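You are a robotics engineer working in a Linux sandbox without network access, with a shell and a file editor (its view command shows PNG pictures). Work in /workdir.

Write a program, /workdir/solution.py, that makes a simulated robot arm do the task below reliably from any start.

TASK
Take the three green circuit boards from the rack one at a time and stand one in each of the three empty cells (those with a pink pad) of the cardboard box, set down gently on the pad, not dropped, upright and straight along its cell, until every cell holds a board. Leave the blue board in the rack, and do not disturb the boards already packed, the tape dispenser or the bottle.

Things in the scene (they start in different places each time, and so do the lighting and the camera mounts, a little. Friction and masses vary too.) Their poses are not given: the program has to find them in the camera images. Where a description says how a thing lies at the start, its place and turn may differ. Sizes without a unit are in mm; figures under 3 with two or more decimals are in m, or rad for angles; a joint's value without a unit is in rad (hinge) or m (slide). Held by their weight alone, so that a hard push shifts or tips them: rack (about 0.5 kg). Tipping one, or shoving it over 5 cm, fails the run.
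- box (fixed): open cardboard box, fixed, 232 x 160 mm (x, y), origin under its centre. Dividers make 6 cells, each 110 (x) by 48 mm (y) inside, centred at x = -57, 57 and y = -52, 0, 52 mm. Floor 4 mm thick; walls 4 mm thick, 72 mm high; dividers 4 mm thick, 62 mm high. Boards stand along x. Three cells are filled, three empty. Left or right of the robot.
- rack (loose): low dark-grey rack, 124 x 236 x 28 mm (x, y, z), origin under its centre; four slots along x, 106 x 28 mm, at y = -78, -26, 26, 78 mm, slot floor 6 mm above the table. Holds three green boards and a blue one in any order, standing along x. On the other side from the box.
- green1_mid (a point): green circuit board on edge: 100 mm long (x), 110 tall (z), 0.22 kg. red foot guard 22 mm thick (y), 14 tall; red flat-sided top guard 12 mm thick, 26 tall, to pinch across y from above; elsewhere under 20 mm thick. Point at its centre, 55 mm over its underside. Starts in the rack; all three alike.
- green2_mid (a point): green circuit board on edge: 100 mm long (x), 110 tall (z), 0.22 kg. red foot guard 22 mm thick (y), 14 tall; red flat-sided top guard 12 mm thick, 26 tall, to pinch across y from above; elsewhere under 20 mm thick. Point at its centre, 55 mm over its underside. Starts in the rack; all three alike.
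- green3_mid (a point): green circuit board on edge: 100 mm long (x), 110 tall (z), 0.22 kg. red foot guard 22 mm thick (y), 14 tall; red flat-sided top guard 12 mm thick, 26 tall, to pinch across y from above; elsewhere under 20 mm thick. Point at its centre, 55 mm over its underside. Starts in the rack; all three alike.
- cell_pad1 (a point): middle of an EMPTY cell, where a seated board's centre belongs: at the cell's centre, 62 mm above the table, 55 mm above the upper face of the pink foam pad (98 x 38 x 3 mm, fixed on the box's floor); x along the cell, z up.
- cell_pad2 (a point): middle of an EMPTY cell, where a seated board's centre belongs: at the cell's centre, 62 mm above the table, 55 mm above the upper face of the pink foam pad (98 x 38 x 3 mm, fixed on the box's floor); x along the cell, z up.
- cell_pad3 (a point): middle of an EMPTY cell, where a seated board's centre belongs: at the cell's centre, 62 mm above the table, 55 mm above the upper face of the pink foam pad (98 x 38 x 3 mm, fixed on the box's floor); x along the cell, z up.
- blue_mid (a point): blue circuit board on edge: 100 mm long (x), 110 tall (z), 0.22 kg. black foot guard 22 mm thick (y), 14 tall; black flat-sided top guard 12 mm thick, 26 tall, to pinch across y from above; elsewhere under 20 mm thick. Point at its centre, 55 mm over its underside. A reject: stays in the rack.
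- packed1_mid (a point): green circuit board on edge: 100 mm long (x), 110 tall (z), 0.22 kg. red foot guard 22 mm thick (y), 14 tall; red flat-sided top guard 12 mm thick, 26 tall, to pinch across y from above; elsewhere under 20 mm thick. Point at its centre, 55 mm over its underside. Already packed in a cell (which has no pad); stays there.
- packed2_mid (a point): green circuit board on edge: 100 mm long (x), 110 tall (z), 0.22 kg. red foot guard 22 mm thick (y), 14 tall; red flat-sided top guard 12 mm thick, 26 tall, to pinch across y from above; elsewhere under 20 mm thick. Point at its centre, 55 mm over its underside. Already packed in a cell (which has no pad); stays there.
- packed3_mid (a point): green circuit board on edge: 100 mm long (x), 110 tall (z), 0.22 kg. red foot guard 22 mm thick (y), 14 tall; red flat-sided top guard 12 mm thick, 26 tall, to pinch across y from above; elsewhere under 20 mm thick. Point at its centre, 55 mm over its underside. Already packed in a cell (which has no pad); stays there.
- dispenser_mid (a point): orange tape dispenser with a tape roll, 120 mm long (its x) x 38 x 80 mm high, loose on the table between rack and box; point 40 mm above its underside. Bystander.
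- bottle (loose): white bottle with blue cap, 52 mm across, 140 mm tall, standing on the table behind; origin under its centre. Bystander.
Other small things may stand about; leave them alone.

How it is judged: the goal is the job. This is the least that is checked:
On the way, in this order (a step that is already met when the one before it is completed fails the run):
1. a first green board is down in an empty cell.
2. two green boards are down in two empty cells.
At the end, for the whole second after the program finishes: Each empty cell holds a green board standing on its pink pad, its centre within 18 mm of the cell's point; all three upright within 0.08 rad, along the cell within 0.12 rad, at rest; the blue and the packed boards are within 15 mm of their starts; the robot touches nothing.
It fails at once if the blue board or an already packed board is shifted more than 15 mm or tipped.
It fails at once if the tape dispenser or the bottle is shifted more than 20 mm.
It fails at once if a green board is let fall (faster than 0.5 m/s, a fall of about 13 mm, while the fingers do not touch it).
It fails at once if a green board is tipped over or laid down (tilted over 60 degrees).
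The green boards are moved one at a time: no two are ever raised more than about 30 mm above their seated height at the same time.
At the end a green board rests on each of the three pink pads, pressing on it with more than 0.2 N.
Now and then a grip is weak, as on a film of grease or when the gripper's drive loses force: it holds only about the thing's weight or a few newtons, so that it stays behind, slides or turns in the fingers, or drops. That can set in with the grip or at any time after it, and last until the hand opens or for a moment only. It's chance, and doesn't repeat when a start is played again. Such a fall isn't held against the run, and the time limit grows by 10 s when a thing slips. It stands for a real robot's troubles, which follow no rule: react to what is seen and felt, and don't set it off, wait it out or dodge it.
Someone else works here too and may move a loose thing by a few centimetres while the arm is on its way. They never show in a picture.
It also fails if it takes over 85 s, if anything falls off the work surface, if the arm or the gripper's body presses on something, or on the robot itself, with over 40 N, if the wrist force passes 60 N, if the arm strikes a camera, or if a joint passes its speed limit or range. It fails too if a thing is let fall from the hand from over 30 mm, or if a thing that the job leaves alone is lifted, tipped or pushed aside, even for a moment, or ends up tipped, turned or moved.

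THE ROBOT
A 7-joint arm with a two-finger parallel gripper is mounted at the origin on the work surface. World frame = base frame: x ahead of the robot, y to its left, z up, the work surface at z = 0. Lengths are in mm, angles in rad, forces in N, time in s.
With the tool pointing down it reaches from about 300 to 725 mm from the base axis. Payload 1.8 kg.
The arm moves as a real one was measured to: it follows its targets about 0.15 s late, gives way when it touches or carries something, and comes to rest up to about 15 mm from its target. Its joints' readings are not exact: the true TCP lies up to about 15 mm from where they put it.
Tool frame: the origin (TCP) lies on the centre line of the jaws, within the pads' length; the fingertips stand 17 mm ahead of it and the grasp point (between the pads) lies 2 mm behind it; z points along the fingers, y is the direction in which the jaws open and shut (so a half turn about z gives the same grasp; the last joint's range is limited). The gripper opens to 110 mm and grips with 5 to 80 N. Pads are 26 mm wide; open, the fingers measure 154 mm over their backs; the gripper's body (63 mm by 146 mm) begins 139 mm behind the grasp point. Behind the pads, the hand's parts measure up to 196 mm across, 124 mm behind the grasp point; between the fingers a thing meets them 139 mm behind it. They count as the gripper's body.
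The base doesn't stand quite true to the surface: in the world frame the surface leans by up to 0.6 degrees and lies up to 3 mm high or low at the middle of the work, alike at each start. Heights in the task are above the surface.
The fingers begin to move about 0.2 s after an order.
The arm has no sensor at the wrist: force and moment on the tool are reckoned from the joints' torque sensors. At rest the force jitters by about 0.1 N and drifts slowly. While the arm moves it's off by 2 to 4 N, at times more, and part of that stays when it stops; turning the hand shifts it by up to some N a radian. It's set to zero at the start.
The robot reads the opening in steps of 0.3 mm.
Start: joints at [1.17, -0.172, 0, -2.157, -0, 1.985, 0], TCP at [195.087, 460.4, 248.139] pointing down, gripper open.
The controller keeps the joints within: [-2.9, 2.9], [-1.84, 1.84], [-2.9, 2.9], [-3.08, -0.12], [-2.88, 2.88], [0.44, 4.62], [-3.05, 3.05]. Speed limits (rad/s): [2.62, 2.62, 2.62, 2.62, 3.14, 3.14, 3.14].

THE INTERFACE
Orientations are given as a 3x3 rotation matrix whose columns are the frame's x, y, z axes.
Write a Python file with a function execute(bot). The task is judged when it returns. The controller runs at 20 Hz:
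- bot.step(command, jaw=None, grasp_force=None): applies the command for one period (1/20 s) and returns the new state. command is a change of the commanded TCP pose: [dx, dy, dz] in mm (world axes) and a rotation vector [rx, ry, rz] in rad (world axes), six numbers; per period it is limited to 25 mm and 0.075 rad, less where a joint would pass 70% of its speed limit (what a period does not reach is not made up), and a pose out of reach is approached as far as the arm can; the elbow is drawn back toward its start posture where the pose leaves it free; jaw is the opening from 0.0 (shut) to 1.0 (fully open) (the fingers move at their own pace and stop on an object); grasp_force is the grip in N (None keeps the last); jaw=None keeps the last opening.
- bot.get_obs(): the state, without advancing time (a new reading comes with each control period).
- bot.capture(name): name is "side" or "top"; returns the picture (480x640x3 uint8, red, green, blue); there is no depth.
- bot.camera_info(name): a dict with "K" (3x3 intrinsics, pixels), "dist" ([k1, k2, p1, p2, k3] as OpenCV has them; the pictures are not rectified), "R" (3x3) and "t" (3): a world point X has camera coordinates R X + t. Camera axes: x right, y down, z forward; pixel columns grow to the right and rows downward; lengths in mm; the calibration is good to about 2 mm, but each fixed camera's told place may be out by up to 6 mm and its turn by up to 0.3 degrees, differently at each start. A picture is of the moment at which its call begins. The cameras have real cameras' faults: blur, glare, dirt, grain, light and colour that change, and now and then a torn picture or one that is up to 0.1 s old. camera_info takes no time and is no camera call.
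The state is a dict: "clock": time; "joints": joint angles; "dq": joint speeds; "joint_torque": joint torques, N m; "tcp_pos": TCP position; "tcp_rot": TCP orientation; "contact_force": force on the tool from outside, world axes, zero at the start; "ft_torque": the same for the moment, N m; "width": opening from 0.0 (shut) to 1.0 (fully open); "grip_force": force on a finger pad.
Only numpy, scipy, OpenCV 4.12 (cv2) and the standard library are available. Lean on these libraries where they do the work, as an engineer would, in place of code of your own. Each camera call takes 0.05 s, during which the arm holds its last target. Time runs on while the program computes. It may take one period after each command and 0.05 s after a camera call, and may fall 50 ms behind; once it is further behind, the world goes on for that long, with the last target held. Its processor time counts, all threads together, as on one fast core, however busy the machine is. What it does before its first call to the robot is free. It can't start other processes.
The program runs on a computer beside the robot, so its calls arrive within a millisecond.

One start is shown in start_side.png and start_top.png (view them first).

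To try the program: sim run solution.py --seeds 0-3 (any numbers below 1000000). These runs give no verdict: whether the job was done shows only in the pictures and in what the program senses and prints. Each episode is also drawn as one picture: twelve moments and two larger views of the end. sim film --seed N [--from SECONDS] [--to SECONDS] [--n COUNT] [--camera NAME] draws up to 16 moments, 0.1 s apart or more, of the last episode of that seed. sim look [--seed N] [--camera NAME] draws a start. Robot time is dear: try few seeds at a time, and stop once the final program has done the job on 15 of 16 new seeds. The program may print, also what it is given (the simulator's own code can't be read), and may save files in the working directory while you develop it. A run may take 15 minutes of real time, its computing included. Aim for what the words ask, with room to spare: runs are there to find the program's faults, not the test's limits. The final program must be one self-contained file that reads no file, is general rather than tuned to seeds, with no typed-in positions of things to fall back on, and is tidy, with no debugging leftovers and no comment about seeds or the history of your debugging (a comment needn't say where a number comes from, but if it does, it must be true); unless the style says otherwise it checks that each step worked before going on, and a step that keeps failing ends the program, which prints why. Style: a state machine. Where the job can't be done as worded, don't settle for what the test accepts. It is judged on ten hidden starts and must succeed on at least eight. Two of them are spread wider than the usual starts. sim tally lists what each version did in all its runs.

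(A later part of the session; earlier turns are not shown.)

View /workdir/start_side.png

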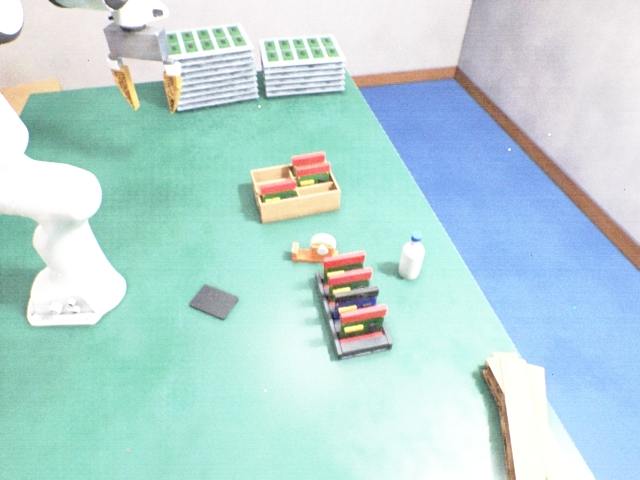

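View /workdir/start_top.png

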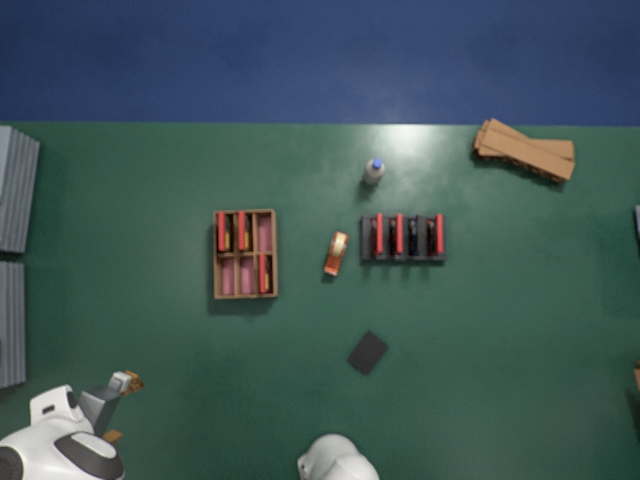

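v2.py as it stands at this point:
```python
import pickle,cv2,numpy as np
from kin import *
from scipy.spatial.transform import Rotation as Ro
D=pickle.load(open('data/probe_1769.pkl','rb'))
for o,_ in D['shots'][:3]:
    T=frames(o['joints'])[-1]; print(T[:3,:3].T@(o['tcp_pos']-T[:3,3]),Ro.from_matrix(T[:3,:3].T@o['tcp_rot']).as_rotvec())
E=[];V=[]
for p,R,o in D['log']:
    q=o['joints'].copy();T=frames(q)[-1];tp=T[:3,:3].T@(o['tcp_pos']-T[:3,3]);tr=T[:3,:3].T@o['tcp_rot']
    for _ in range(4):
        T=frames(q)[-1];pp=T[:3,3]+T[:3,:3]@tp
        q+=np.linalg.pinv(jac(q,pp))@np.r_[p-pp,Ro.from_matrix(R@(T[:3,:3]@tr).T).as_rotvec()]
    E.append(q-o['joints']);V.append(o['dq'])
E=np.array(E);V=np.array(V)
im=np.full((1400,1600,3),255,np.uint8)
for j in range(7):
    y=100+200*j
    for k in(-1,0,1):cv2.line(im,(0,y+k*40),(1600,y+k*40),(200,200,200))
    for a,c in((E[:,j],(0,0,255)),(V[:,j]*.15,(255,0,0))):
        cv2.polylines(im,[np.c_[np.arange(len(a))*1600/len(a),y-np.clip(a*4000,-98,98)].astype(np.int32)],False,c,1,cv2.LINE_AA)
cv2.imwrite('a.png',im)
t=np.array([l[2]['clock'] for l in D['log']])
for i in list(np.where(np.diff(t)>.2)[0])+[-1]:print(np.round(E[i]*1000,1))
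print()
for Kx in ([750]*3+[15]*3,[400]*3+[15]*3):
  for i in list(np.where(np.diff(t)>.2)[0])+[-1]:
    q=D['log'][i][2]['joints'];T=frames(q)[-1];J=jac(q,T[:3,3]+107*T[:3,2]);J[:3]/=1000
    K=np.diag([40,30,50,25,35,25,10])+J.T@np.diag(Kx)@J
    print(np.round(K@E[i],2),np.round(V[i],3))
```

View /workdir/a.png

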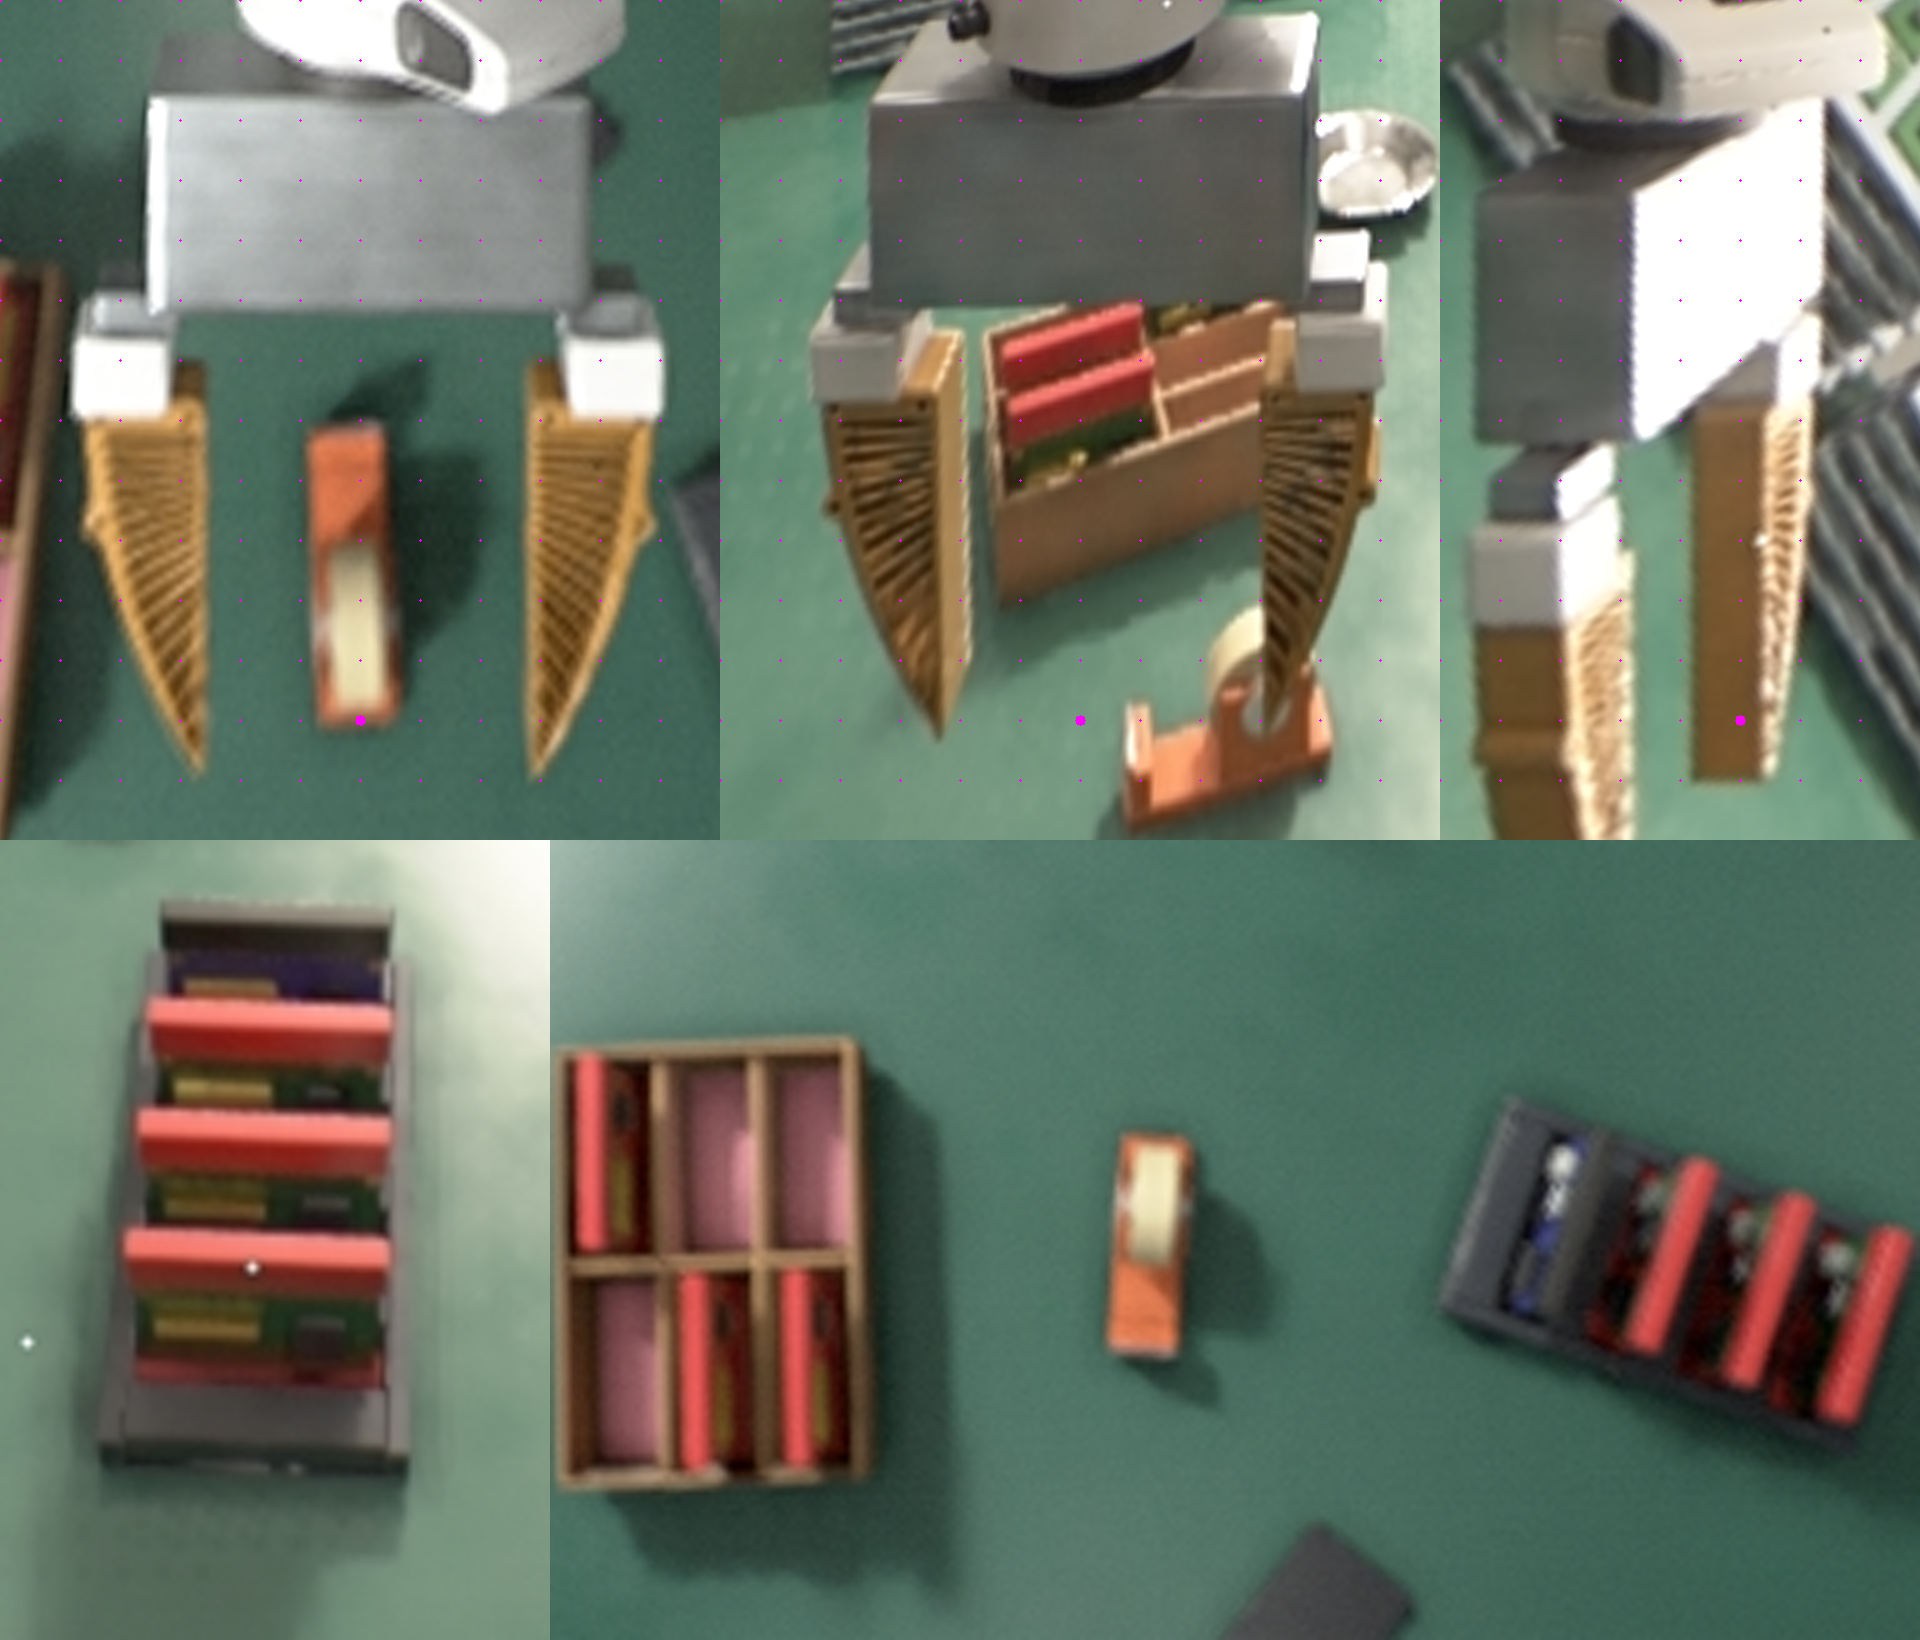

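```bash
cd /workdir; cat > p1.py <<'E'
"""Move three green circuit boards from the rack into the empty cells of the box.

Things are located by fitting rendered models of them to the camera pictures.
The hand is located in the same way, which calibrates the joint readings
against the cameras.  A state machine (class Job) picks and places the boards.
Units: mm, rad, N, s.
"""
from collections import deque, namedtuple
from itertools import combinations

import cv2
import numpy as np
from scipy.optimize import least_squares
from scipy.spatial.transform import Rotation

cv2.setNumThreads(1)

BOARD_HEIGHT = 110.0
SLOT_FLOOR = 6.0
PAD_TOP = 7.0
CELLS = [(x, y) for x in (-57.0, 57.0) for y in (-52.0, 0.0, 52.0)]
SLOTS = [(0.0, y) for y in (-78.0, -26.0, 26.0, 78.0)]
JAW_RANGE = 110.0
FINGERTIP = 17.0


# --------------------------------------------------------------------------
# Poses (4x4 matrices) and kinematics
# --------------------------------------------------------------------------

def pose(position=(0, 0, 0), rotvec=(0, 0, 0)):
    result = np.eye(4)
    result[:3, :3] = cv2.Rodrigues(np.array(rotvec, float))[0]
    result[:3, 3] = position
    return result


def transform(frame, points):
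    return np.asarray(points, float) @ frame[:3, :3].T + frame[:3, 3]


def displaced(frame, twist):
    """The frame shifted, and turned about its own origin, along world axes."""
    result = pose(frame[:3, 3] + twist[:3], twist[3:])
    result[:3, :3] = result[:3, :3] @ frame[:3, :3]
    return result


def difference(target, frame):
    """The twist that displaces frame to target."""
    turn = Rotation.from_matrix(target[:3, :3] @ frame[:3, :3].T)
    return np.r_[target[:3, 3] - frame[:3, 3], turn.as_rotvec()]


def raised(frame, height):
    return pose((0, 0, height)) @ frame


# Modified Denavit-Hartenberg rows of the arm: a, d, alpha in quarter turns.
LINKS = [pose((a, 0, 0), (alpha * np.pi / 2, 0, 0)) @ pose((0, 0, d)) for a, d, alpha in
         [(0, 333, 0), (0, 0, -1), (0, 316, 1), (82.5, 0, 1), (-82.5, 384, -1), (0, 0, 1), (88, 0, 1)]]


def jacobian(joints, point):
    """Twist of a point on the hand per radian of each joint (6x7)."""
    frame, frames = np.eye(4), []
    for link, angle in zip(LINKS, joints):
        frame = frame @ link @ pose(rotvec=(0, 0, angle))
        frames.append(frame)
    frames = np.array(frames)
    axes = frames[:, :3, 2]
    return np.vstack([np.cross(axes, point - frames[:, :3, 3]).T, axes.T])


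# --------------------------------------------------------------------------
# Models of the things
# --------------------------------------------------------------------------

COLOURS = {"table": (70, 120, 95), "card": (185, 140, 95), "wall": (185, 140, 95), "pad": (190, 120, 140),
           "guard": (225, 65, 70), "foot": (170, 45, 50), "green": (35, 65, 35), "blue": (30, 35, 80),
           "black": (55, 55, 55), "rack": (65, 65, 70), "finger": (185, 130, 55),
           "mount": (200, 200, 200), "body": (130, 135, 135)}

# A solid is a list of faces (corners, outward normal, label) and an anchor (x, y),
# by which solids are painted from far to near.  Faces of one label share a colour.
Solid = namedtuple("Solid", "faces anchor")


def block(material, anchor, size, bottom, top):
    low = np.array([anchor[0] - size[0] / 2, anchor[1] - size[1] / 2, bottom])
    edges = np.diag([size[0], size[1], top - bottom])
    faces = []
    for axis in range(3):
        u, v = edges[axis - 1], edges[axis - 2]
        for side in (0, 1):
            corner = low + side * edges[axis]
            faces.append((np.array([corner, corner + u, corner + u + v, corner + v]),
                          np.eye(3)[axis] * (2 * side - 1), (material, axis, side)))
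    return Solid(faces, anchor)


def board_model(at=(0, 0), floor=0.0, materials=("foot", "green", "guard")):
    foot, plate, guard = materials
    return [block(foot, at, (100, 22), floor, floor + 14),
            block(plate, at, (98, 3), floor + 14, floor + 84),
            block(guard, at, (100, 12), floor + 84, floor + BOARD_HEIGHT)]


def box_model(filled):
    solids = [block("wall", (0, y), (232, 4), 0, 72) for y in (-78, 78)]
    for y in (-26, 26):
        solids.append(block("card", (0, y), (224, 4), 4, 62))
        solids += [block("wall", (x, y), (4, 4), 0, 72) for x in (-114, 114)]
    for y in (-52, 0, 52):
        solids.append(block("card", (0, y), (4, 48), 4, 62))
        solids += [block("wall", (x, y), (4, 48), 0, 72) for x in (-114, 114)]
    for index, cell in enumerate(CELLS):
        if index in filled:
            solids += [block("black", cell, (110, 48), 3, 4)] + board_model(cell, 4)
        else:
            solids.append(block("pad", cell, (110, 48), 4, 5))
    return solids


def rack_model(greens, blue):
    solids = [block("rack", (0, y), (124, 24), 0, 28) for y in (-52, 0, 52)]
    solids += [block("rack", (0, y), (124, 26), 0, 28) for y in (-105, 105)]
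    for index, slot in enumerate(SLOTS):
        solids += [block("rack", (x, slot[1]), (9, 28), 0, 28) for x in (-57.5, 57.5)]
        solids.append(block("rack", slot, (106, 28), 0, SLOT_FLOOR))
        if index in greens:
            solids += board_model(slot, SLOT_FLOOR)
        elif index == blue:
            solids += board_model(slot, SLOT_FLOOR, ("blue", "blue", "black"))
    return solids


def hand_model(opening):
    """The hand in the frame of the TCP, turned so that z points up to the wrist."""
    outline = np.array([(0, -17), (1.5, -17), (12.5, 2), (22, 22), (30, 46), (37, 67), (39, 103), (0, 103)])
    solids = []
    for sign in (-1, 1):
        profile = np.c_[sign * (opening / 2 + outline[:, 0]), outline[:, 1]]
        near, far = (np.c_[np.full(len(profile), x), profile] for x in (-13.0, 13.0))
        faces = [(near, np.array([-1, 0, 0]), ("finger", "ribs", sign)),
                 (far, np.array([1, 0, 0]), ("finger", "ribs", sign))]
        for i in range(len(profile)):
            across, up = outline[i] - outline[i - 1]
            faces.append((np.array([near[i - 1], near[i], far[i], far[i - 1]]),
                          np.array([0, sign * up, -across]), ("finger", "back" if i else "pad", sign)))
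        anchor = (0, sign * (opening / 2 + 27.5))
        solids += [Solid(faces, anchor), block("mount", anchor, (30, 31), 103, 130),
                   block("mount", anchor, (26, 24), 130, 141)]
    return solids


HAND_BODY = [block("body", (0, 0), (63, 146), 141, 213)]


# --------------------------------------------------------------------------
# Cameras, rendering and model fitting
# --------------------------------------------------------------------------

class Camera:
    def __init__(self, info):
        self.matrix = np.array(info["K"], float)
        self.distortion = np.array(info["dist"], float)
        from_world = pose(info["t"])
        from_world[:3, :3] = info["R"]
        self.frame = np.linalg.inv(from_world)

    def project(self, points, frame=None):
        frame = self.frame if frame is None else frame
        local = (np.reshape(points, (-1, 3)) - frame[:3, 3]) @ frame[:3, :3]
        return cv2.projectPoints(local, np.zeros(3), np.zeros(3), self.matrix, self.distortion)[0][:, 0]

    def polygons(self, scene):
        """Visible faces of a scene, a list of (solids, pose), as (pixels, label) in painting order."""
        corners, labels = [], []
        for solids, frame in scene:
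            eye = (self.frame[:3, 3] - frame[:3, 3]) @ frame[:3, :3]
            ordered = sorted(solids, key=lambda s: (-abs(s.anchor[1] - eye[1]), -abs(s.anchor[0] - eye[0])))
            faces = [f for solid in ordered for f in solid.faces if f[1] @ (eye - f[0][0]) > 0]
            corners += [transform(frame, f[0]) for f in faces]
            labels += [f[2] for f in faces]
        pixels = np.split(self.project(np.vstack(corners)), np.cumsum([len(c) for c in corners])[:-1])
        return list(zip(pixels, labels))

    def align(self, points, pixels):
        """Correct the camera's pose, as little as will do, so that the points fall on the pixels."""
        spread = np.array([6, 6, 6, 0.005, 0.005, 0.005])

        def residual(x):
            return np.r_[(self.project(points, displaced(self.frame, x * spread)) - pixels).ravel() / 0.3, x]

        self.frame = displaced(self.frame, least_squares(residual, np.zeros(6)).x * spread)


def blur(image, sigma):
    return cv2.GaussianBlur(image, (0, 0), sigma)


class Window:
    """The part of a camera's picture around a scene, into which scenes can be rendered."""
    OVERSAMPLE = 3

    def __init__(self, camera, scene, margin):
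        self.camera = camera
        pixels = np.vstack([p for p, _ in camera.polygons(scene)])
        self.origin = np.floor(pixels.min(0)).astype(int) - margin
        self.size = tuple(int(n) for n in np.ceil(pixels.max(0)) + margin - self.origin)

    def crop(self, picture, extra=0):
        size = (self.size[0] + 2 * extra, self.size[1] + 2 * extra)
        return cv2.warpAffine(picture, np.c_[np.eye(2), extra - self.origin], size,
                              flags=cv2.INTER_NEAREST, borderMode=cv2.BORDER_REPLICATE)

    def paint(self, polygons, colour_of, channels):
        k = self.OVERSAMPLE
        canvas = np.zeros((self.size[1] * k, self.size[0] * k, channels), np.uint8)
        for pixels, label in polygons:
            fine = np.rint(((pixels - self.origin + 0.5) * k - 0.5) * 16).astype(np.int32)
            cv2.fillConvexPoly(canvas, fine, colour_of(label), shift=4)
        return canvas

    def render(self, scene, colour_of, background):
        canvas = self.paint(self.camera.polygons(scene), lambda label: (*colour_of(label), 255), 4)
        image = cv2.resize(canvas, self.size, interpolation=cv2.INTER_AREA).astype(np.float32)
        return image[..., :3] + (1 - image[..., 3:] / 255) * np.float32(background)

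    def coverage(self, scene):
        """The scene's labels, and the share of every pixel that each of them covers."""
        polygons = self.camera.polygons(scene)
        labels = list(dict.fromkeys(label for _, label in polygons))
        canvas = self.paint(polygons, lambda label: labels.index(label) + 1, 1)
        shares = [cv2.resize(cv2.compare(canvas, i + 1, cv2.CMP_EQ), self.size, interpolation=cv2.INTER_AREA)
                  for i in range(len(labels))]
        return labels, np.dstack(shares).astype(np.float32) / 255


def chroma_contrast(image):
    chroma = image[..., :2] - image[..., 1:]
    return blur(chroma, 1.0) - blur(chroma, 5.0)


def edge_directions(image):
    """Edges as double-angle vectors of nearly unit length, whatever their contrast."""
    smooth = blur(image, 1.0)
    gx, gy = cv2.Sobel(smooth, -1, 1, 0), cv2.Sobel(smooth, -1, 0, 1)
    energy = (gx * gx + gy * gy).sum(2)
    field = np.dstack([(gx * gx - gy * gy).sum(2), 2 * (gx * gy).sum(2)])
    return field / (energy + 0.3 * energy.mean() + 1e-3)[..., None]


def typical_colour(label):
    shade = 1.0 if label[1] in (2, "ribs") else 0.85 if label[1] == 0 else 0.7
    return [shade * c for c in COLOURS[label[0]]]


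def search(camera, picture, scene, reach, hidden_by=None):
    """Where, within reach pixels, the scene shows best: (pixel shift, score up to 1)."""
    window = Window(camera, scene, 5)
    template = window.render(scene, typical_colour, COLOURS["table"])
    mask = cv2.dilate(window.coverage(scene)[1].sum(2), np.ones((7, 7))) > 0.5
    if hidden_by:
        mask &= cv2.dilate(window.coverage(hidden_by)[1].sum(2), np.ones((5, 5))) < 0.5
    mask = mask.astype(np.float32)
    region, score = window.crop(picture, reach), 0
    for feature in (chroma_contrast, edge_directions):
        seen, wanted = feature(region), feature(template) * mask[..., None]
        energy = cv2.matchTemplate((seen ** 2).sum(2), mask, cv2.TM_CCORR) * (wanted ** 2).sum()
        score += 0.5 * cv2.matchTemplate(seen, wanted, cv2.TM_CCORR) / np.sqrt(np.maximum(energy, 1e-3))
    _, best, _, where = cv2.minMaxLoc(score)
    return np.array(where, float) - reach, best


def normal_equations(camera, picture, scene_of, x, steps, smoothing):
    """One picture's Gauss-Newton terms; the faces' colours and the backdrop come from the picture."""
    scene = scene_of(x)
    window = Window(camera, scene, 8)
    image = blur(window.crop(picture), smoothing)
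    sigma = np.hypot(smoothing, 0.7)
    labels, shares = window.coverage(scene)
    cover = shares.sum(2)
    near = cv2.dilate(cover, np.ones((5, 5))) > 0.5
    outside = (~near).astype(np.float32) + 1e-4
    backdrop = blur(image * outside[..., None], 2.5) / blur(outside, 2.5)[..., None]
    basis = blur(shares, sigma)[near]
    wanted = (image - blur((1 - cover)[..., None] * backdrop, sigma))[near]
    weight = np.ones((len(basis), 1), np.float32)
    for _ in range(2):
        colours = np.linalg.solve(basis.T @ (weight * basis) + 0.05 * np.eye(len(labels)),
                                  basis.T @ (weight * wanted) + 0.05 * wanted.mean(0)).clip(0, 255)
        residual = wanted - basis @ colours.astype(np.float32)
        error = (residual ** 2).sum(1, keepdims=True)
        noise = np.median(error) + 4
        weight = 1 / (1 + error / (6 * noise))
    palette = dict(zip(labels, colours.tolist())).get
    slopes = np.array([blur(window.render(scene_of(x + step), palette, backdrop)
                            - window.render(scene_of(x - step), palette, backdrop), sigma)[near] / (2 * step.sum())
                       for step in np.diag(steps)])
    weighted = (slopes * weight / (30 * noise)).reshape(len(x), -1)
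    return weighted @ slopes.reshape(len(x), -1).T, weighted @ residual.ravel()


def refine(views, scene_of, x, steps, spread, smoothings=(1.6, 1.0, 0.7, 0.7, 0.7)):
    """Fit the parameters x of a scene to (camera, picture) views: (x, information matrix)."""
    x, prior = np.array(x, float), np.diag(1 / np.square(spread))
    for smoothing in smoothings:
        terms = [normal_equations(*view, scene_of, x, steps, smoothing) for view in views]
        information, gradient = (sum(part) for part in zip(*terms))
        change = np.linalg.solve(information + prior, gradient - prior @ x)
        x += 1.2 * change
        if smoothing == smoothings[-1] and np.all(np.abs(change) < 0.15 * np.array(steps)):
            break
    return x, information


def shift_for(cameras, pixel_shifts, point, directions):
    """How far along each direction the point must go to move by the pixel shifts."""
    slopes = np.vstack([(c.project(point + directions) - c.project(point)).T for c in cameras])
    return np.linalg.lstsq(slopes, np.concatenate(pixel_shifts), rcond=None)[0]


def fit_on_table(camera, picture, solids, guess, reach, front=()):
    """Pose of a thing that stands on the table near guess, and the score of the match."""
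    def placed(x):
        return displaced(guess, np.array([x[0], x[1], 0, 0, 0, x[2]]))

    shift, score = search(camera, picture, [(solids, guess)], reach, front)
    start = shift_for([camera], [shift], guess[:3, 3] + (0, 0, 70), np.eye(3)[:2])
    x, _ = refine([(camera, picture)], lambda x: [(solids, placed(x)), *front], [*start, 0],
                  (1.5, 1.5, 0.015), (100, 100, 0.3))
    return placed(x), score


# --------------------------------------------------------------------------
# Finding the box and the rack anywhere in the top picture
# --------------------------------------------------------------------------

class PlanView:
    """The top picture resampled on a level grid over the arm's reach (rows x, columns y)."""
    PITCH = 4.0
    CORNER = np.array([120.0, -620.0])
    SHAPE = (190, 310)

    def __init__(self, camera, height):
        grid = np.indices(self.SHAPE).reshape(2, -1).T * self.PITCH + self.CORNER
        pixels = camera.project(np.c_[grid, np.full(len(grid), height)])
        self.pixels = pixels.reshape(*self.SHAPE, 2).astype(np.float32)
        self.grid = grid.reshape(*self.SHAPE, 2)

    def best_match(self, feature, patterns, allowed=True):
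        """Best (pattern index, pose) among patterns of weighted rectangles (x, y, length, width, weight)."""
        def band(image):
            return blur(image, 0.9) - blur(image, 3.5)

        plan = band(cv2.remap(feature, self.pixels, None, cv2.INTER_LINEAR))
        half = 40
        x, y = (np.indices((2 * half + 1,) * 2) - half) * self.PITCH
        drawings = [band(sum(weight * np.clip((length / 2 - abs(x - cx)) / self.PITCH + 0.5, 0, 1)
                             * np.clip((width / 2 - abs(y - cy)) / self.PITCH + 0.5, 0, 1)
                             for cx, cy, length, width, weight in pattern).astype(np.float32))
                    for pattern in patterns]
        power = blur(plan * plan, 6)
        plan = plan / np.sqrt(power + power.mean())
        best = (-np.inf,)
        for yaw in np.arange(-np.pi / 2, np.pi / 2, 0.07):
            turn = cv2.getRotationMatrix2D((half, half), np.degrees(yaw), 1)
            for index, drawing in enumerate(drawings):
                response = cv2.filter2D(plan, -1, cv2.warpAffine(drawing, turn, drawing.shape),
                                        borderType=cv2.BORDER_CONSTANT)
                _, score, _, (column, row) = cv2.minMaxLoc(response * allowed)
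                if score > best[0]:
                    best = (score, index, pose((*self.grid[row, column], 0), (0, 0, yaw)))
        return best[1:]


def redness(picture):
    return picture[..., 0] + 0.5 * picture[..., 2] - 1.5 * picture[..., 1]


def guard_redness(camera, picture, frame, place, top):
    """How much redder than its surroundings the reddest stripe is where a top guard would be."""
    offsets = np.arange(-20, 21, 2.0)
    points = [(place[0] + x, place[1] + y, top) for y in offsets for x in np.linspace(-35, 35, 15)]
    pixels = camera.project(transform(frame, points)).reshape(len(offsets), -1, 2).astype(np.float32)
    red, green, blue = np.median(cv2.remap(picture, pixels, None, cv2.INTER_LINEAR), axis=1).T
    return (red - np.maximum(green, blue))[abs(offsets) <= 10].max()


def find_box(camera, picture):
    """Rough pose of the box, from the grid of its cardboard edges, and its filled cells."""
    cardboard = 2 * picture[..., :2].min(2) - picture[..., 2]
    edges = [(0, y, 232, 5, 1) for y in (-78, -26, 26, 78)] + [(x, 0, 5, 160, 1) for x in (-114, 0, 114)]
    _, frame = PlanView(camera, 68).best_match(cardboard, [edges])
    levels = [guard_redness(camera, picture, frame, cell, 114) for cell in CELLS]
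    return frame, set(np.argsort(levels)[3:].tolist())


def find_rack(camera, picture, box, layouts):
    """Rough pose of the rack, and which of the layouts (slots with a green board, slot of the blue) it holds."""
    plan = PlanView(camera, 112)
    in_box = np.abs((plan.grid - box[:2, 3]) @ box[:2, :2])
    patterns = [[(*SLOTS[i], 100, 14, 1) for i in greens] for greens, _ in layouts]
    index, frame = plan.best_match(redness(picture), patterns, (in_box > (165, 150)).any(2))
    # The red guards alone leave open which slots they stand in; the whole rack's outline decides.
    candidates = [(frame @ pose((0, 52 * step, 0)), layout) for step in range(-3, 4) for layout in layouts
                  if {i + step for i in layout[0]} == set(layouts[index][0])]
    return max(candidates, key=lambda c: search(camera, picture, [(rack_model(*c[1]), c[0])], 3)[1])
E
cat > t1.py <<'E'
from p1 import *
import pickle,time,sys
def over(cam,pic,scene,k=3,sz=130):
    P=cam.polygons(scene);m=np.vstack([p for p,_ in P]);m=(m.min(0)+m.max(0))/2-sz/2
    cr=cv2.warpAffine(pic.clip(0,255).astype(np.uint8)[...,::-1].copy(),np.array([[k,0,-k*m[0]],[0,k,-k*m[1]]]),(int(sz*k),)*2,flags=cv2.INTER_CUBIC)
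    L=np.zeros(cr.shape[:2],np.uint8);ls=[l for _,l in P]
    for p,l in P: cv2.fillConvexPoly(L,np.rint((p-m)*k*16).astype(np.int32),ls.index(l)+1,shift=4)
    e=(L!=np.roll(L,1,0))|(L!=np.roll(L,1,1)); cr[e]=cr[e]//2+np.array([127,127,0],np.uint8)
    return cr
def sheet(ims,n,f='a.png'):
    ims=ims+[ims[0]*0]*(-len(ims)%n); cv2.imwrite(f,np.vstack([np.hstack(ims[i:i+n]) for i in range(0,len(ims),n)]))
LAY=[(set(range(4))-{b},b) for b in range(4)]
if __name__=='__main__':
  D=pickle.load(open('data/probe_1769.pkl','rb'));cam=Camera(D['cam']['top']);out=[]
  for i in range(12):
    pic=cv2.imread(f'pics/look_{2*i+1}.png')[...,::-1].astype(np.float32);t=time.process_time()
    b0,f=find_box(cam,pic);t1=time.process_time();b,s=fit_on_table(cam,pic,box_model(f),b0,4);t2=time.process_time()
    r0,l=find_rack(cam,pic,b,LAY);t3=time.process_time();r,s2=fit_on_table(cam,pic,rack_model(*l),r0,4)
    print(i,f,l,round(s,2),round(s2,2),np.round([guard_redness(cam,pic,b,c,114) for c in CELLS]),np.round(np.diff([t,t1,t2,t3,time.process_time()]),2),np.round(b[:2,3]),np.round(r[:2,3]))
    out+=[over(cam,pic,[(box_model(f),b)],2.6,122),over(cam,pic,[(rack_model(*l),r)],2.6,122)]
  sheet(out,6)
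E
OPENBLAS_NUM_THREADS=1 python3 t1.py
```

View /workdir/a.png

```text
Traceback (most recent call last):
  File "/workdir/t1.py", line 17, in <module>
    b0,f=find_box(cam,pic);t1=time.process_time();b,s=fit_on_table(cam,pic,box_model(f),b0,4);t2=time.process_time()
                                                      ~~~~~~~~~~~~^^^^^^^^^^^^^^^^^^^^^^^^^^^
  File "/workdir/p1.py", line 332, in fit_on_table
    x, _ = refine([(camera, picture)], lambda x: [(solids, placed(x)), *front], [*start, 0],
           ~~~~~~^^^^^^^^^^^^^^^^^^^^^^^^^^^^^^^^^^^^^^^^^^^^^^^^^^^^^^^^^^^^^^^^^^^^^^^^^^^
  File "/workdir/p1.py", line 310, in refine
    terms = [normal_equations(*view, scene_of, x, steps, smoothing) for view in views]
             ~~~~~~~~~~~~~~~~^^^^^^^^^^^^^^^^^^^^^^^^^^^^^^^^^^^^^^
  File "/workdir/p1.py", line 299, in normal_equations
    slopes = np.array([blur(window.render(scene_of(x + step), palette, backdrop)
                            ~~~~~~~~~~~~~^^^^^^^^^^^^^^^^^^^^^^^^^^^^^^^^^^^^^^^
  File "/workdir/p1.py", line 227, in render
    canvas = self.paint(self.camera.polygons(scene), lambda label: (*colour_of(label), 255), 4)
  File "/workdir/p1.py", line 223, in paint
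    cv2.fillConvexPoly(canvas, fine, colour_of(label), shift=4)
                                     ~~~~~~~~~^^^^^^^
  File "/workdir/p1.py", line 227, in <lambda>
    canvas = self.paint(self.camera.polygons(scene), lambda label: (*colour_of(label), 255), 4)
                                                                   ^^^^^^^^^^^^^^^^^^^^^^^^
TypeError: Value after * must be an iterable, not NoneType
```

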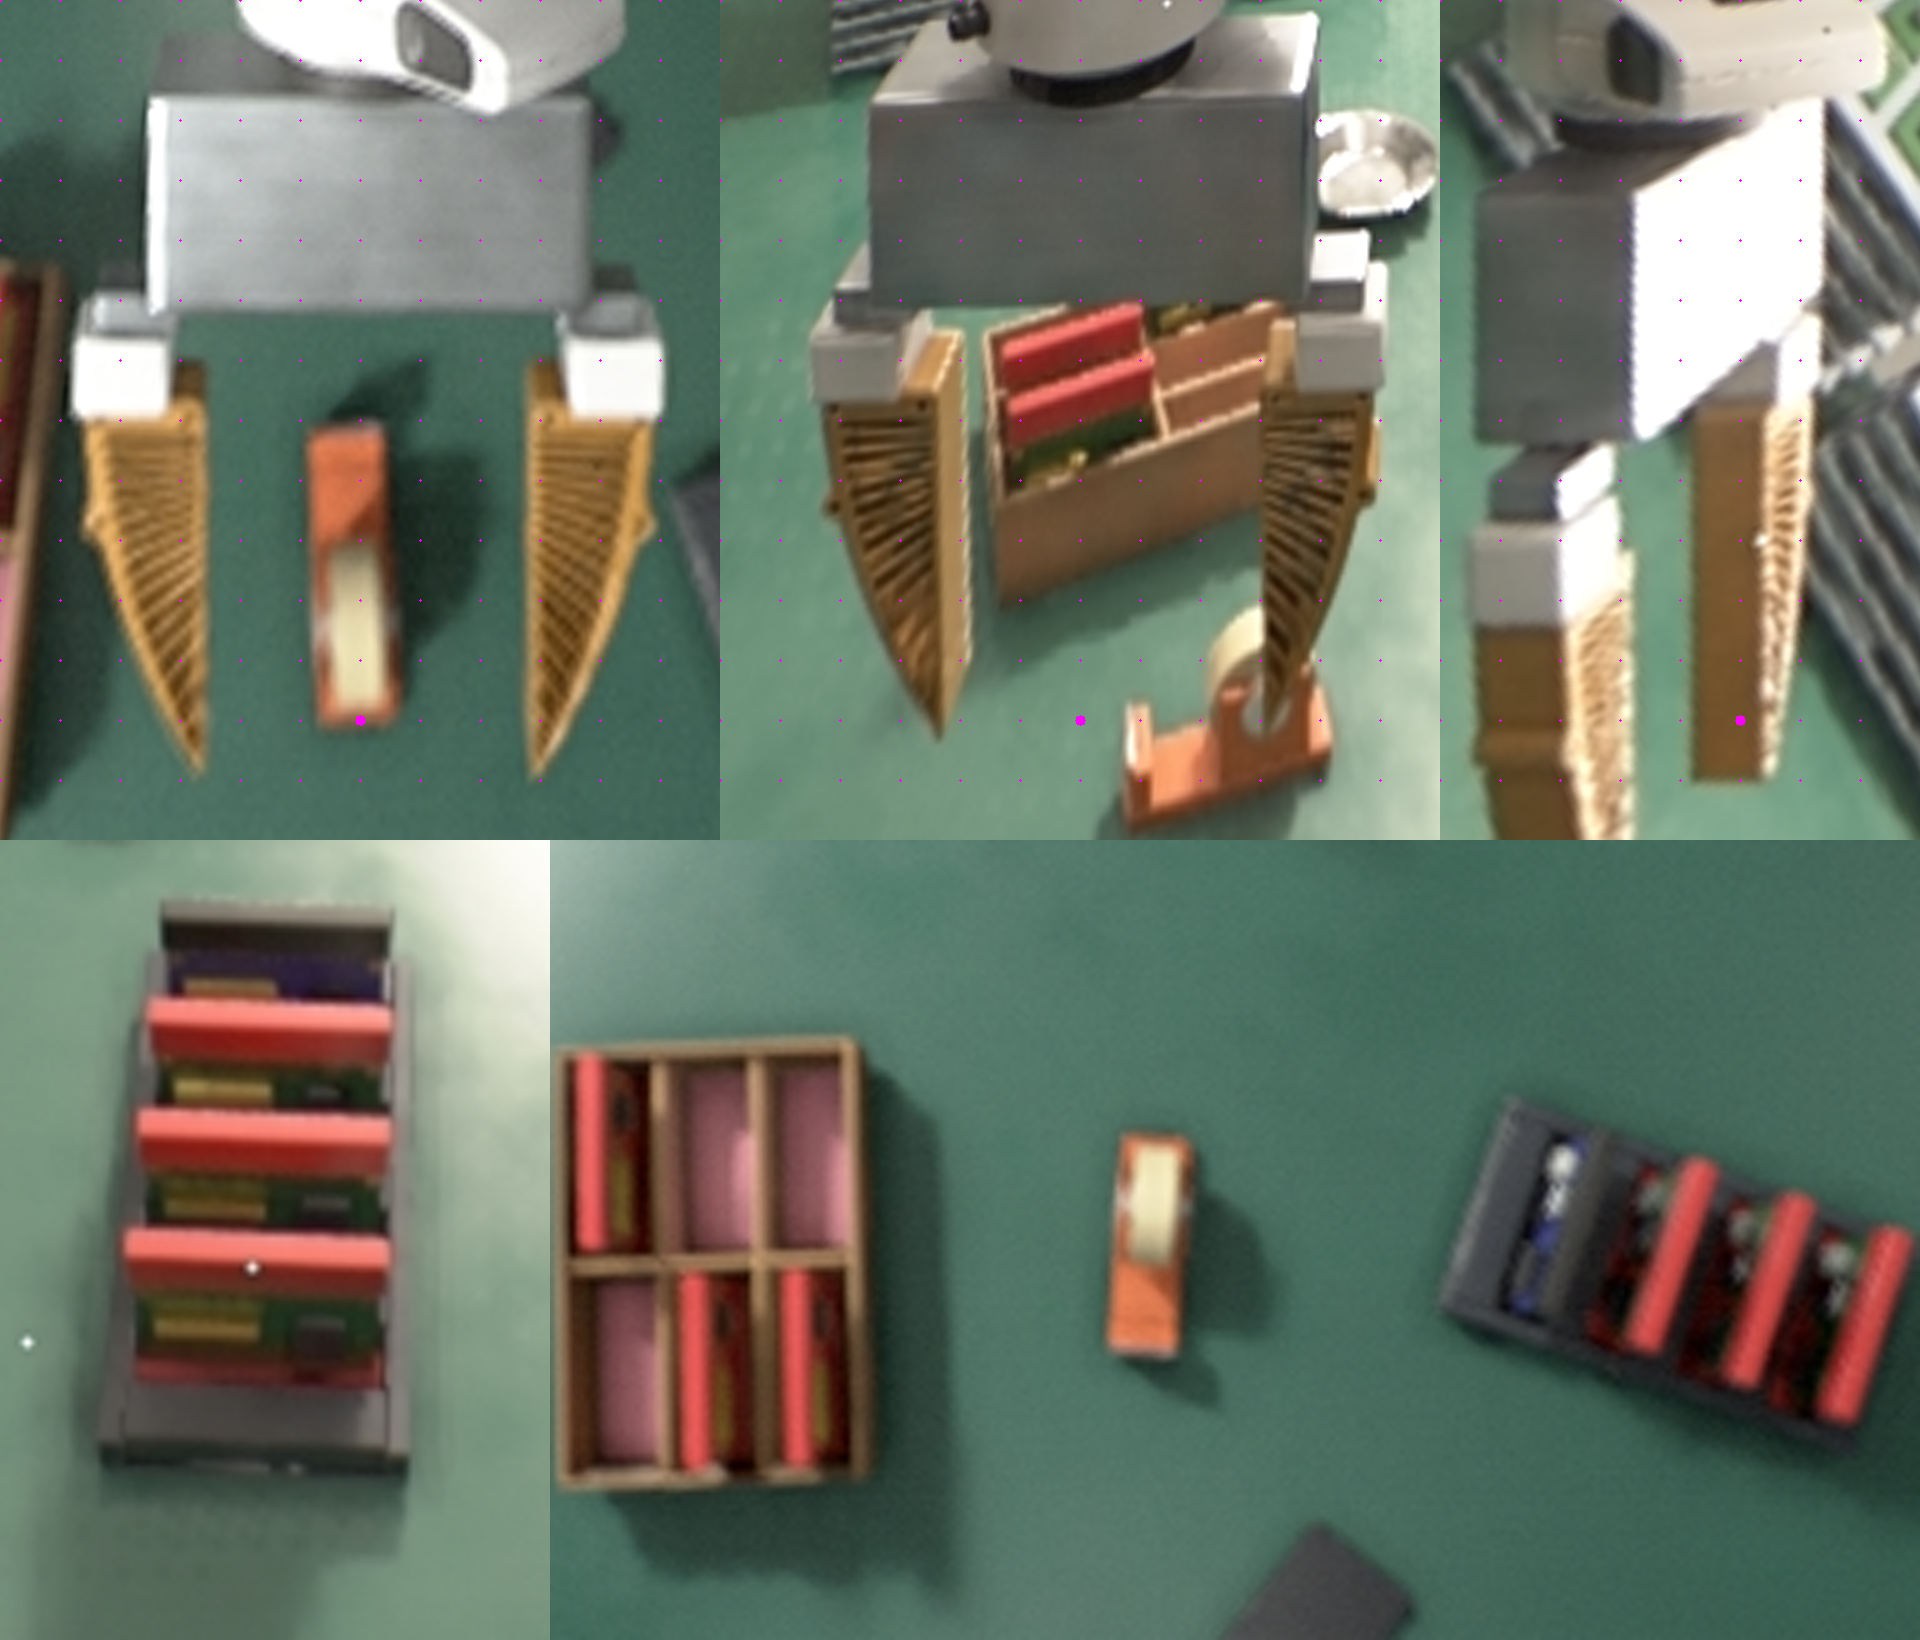

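```bash
cd /workdir; python3 - <<'E'
s=open('p1.py').read()
s=s.replace("""    palette = dict(zip(labels, colours.tolist())).get
""","""    palette = dict(zip(labels, colours.tolist()))
""")
s=s.replace("""    def render(self, scene, colour_of, background):
        canvas = self.paint(self.camera.polygons(scene), lambda label: (*colour_of(label), 255), 4)
""","""    def render(self, scene, palette, background):
        canvas = self.paint(self.camera.polygons(scene),
                            lambda label: (*(palette.get(label) or typical_colour(label)), 255), 4)
""")
s=s.replace("window.render(scene, typical_colour,","window.render(scene, {},")
open('p1.py','w').write(s)
E
OPENBLAS_NUM_THREADS=1 python3 t1.py
```

View /workdir/a.png

```text
0 {1, 2, 3} ({0, 1, 3}, 2) 0.75 0.76 [ 56. 141. 124. 136.  58.  55.] [0.16 0.1  0.44 0.08] [618. 177.] [ 487. -209.]
1 {0, 1, 2} ({0, 1, 2}, 3) 0.76 0.77 [131. 137. 137.  49.  45.  51.] [0.14 0.08 0.45 0.06] [ 571. -227.] [466. 222.]
2 {0, 1, 5} ({0, 1, 2}, 3) 0.76 0.74 [135. 139.  42.  48.  49. 134.] [0.13 0.09 0.46 0.1 ] [507. 209.] [ 507. -321.]
3 {1, 3, 4} ({1, 2, 3}, 0) 0.77 0.79 [ 69. 140.  71. 141. 136.  69.] [0.13 0.08 0.45 0.06] [ 544. -229.] [605.  87.]
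4 {0, 4, 5} ({1, 2, 3}, 0) 0.77 0.76 [121.  35.  32.  44. 128. 127.] [0.13 0.07 0.45 0.07] [603. 174.] [ 662. -263.]
5 {0, 2, 5} ({0, 2, 3}, 1) 0.73 0.73 [145.  66. 142.  49.  58. 139.] [0.13 0.07 0.43 0.06] [ 516. -328.] [624. 158.]
6 {0, 1, 4} ({0, 1, 3}, 2) 0.7 0.82 [141. 139.  52.  50. 144.  49.] [0.13 0.07 0.43 0.08] [587. 175.] [465. -90.]
7 {1, 2, 3} ({0, 1, 3}, 2) 0.75 0.82 [ 55. 149. 146. 143.  61.  60.] [0.13 0.07 0.43 0.08] [ 474. -125.] [546. 280.]
8 {2, 3, 4} ({0, 2, 3}, 1) 0.69 0.7 [ 71.  67. 102. 106. 109.  65.] [0.13 0.08 0.43 0.07] [560. 257.] [ 480. -330.]
9 {1, 2, 4} ({0, 2, 3}, 1) 0.73 0.79 [ 45. 136. 133.  52. 140.  58.] [0.13 0.07 0.43 0.06] [ 548. -242.] [659. 149.]
10 {1, 2, 4} ({0, 1, 2}, 3) 0.68 0.71 [47. 57. 59. 47. 70. 54.] [0.13 0.08 0.45 0.08] [ 536. -234.] [526. 228.]
11 {1, 2, 4} ({0, 1, 3}, 2) 0.75 0.73 [ 56. 144. 143.  56. 145.  44.] [0.13 0.07 0.43 0.1 ] [545. 190.] [ 539. -175.]
```

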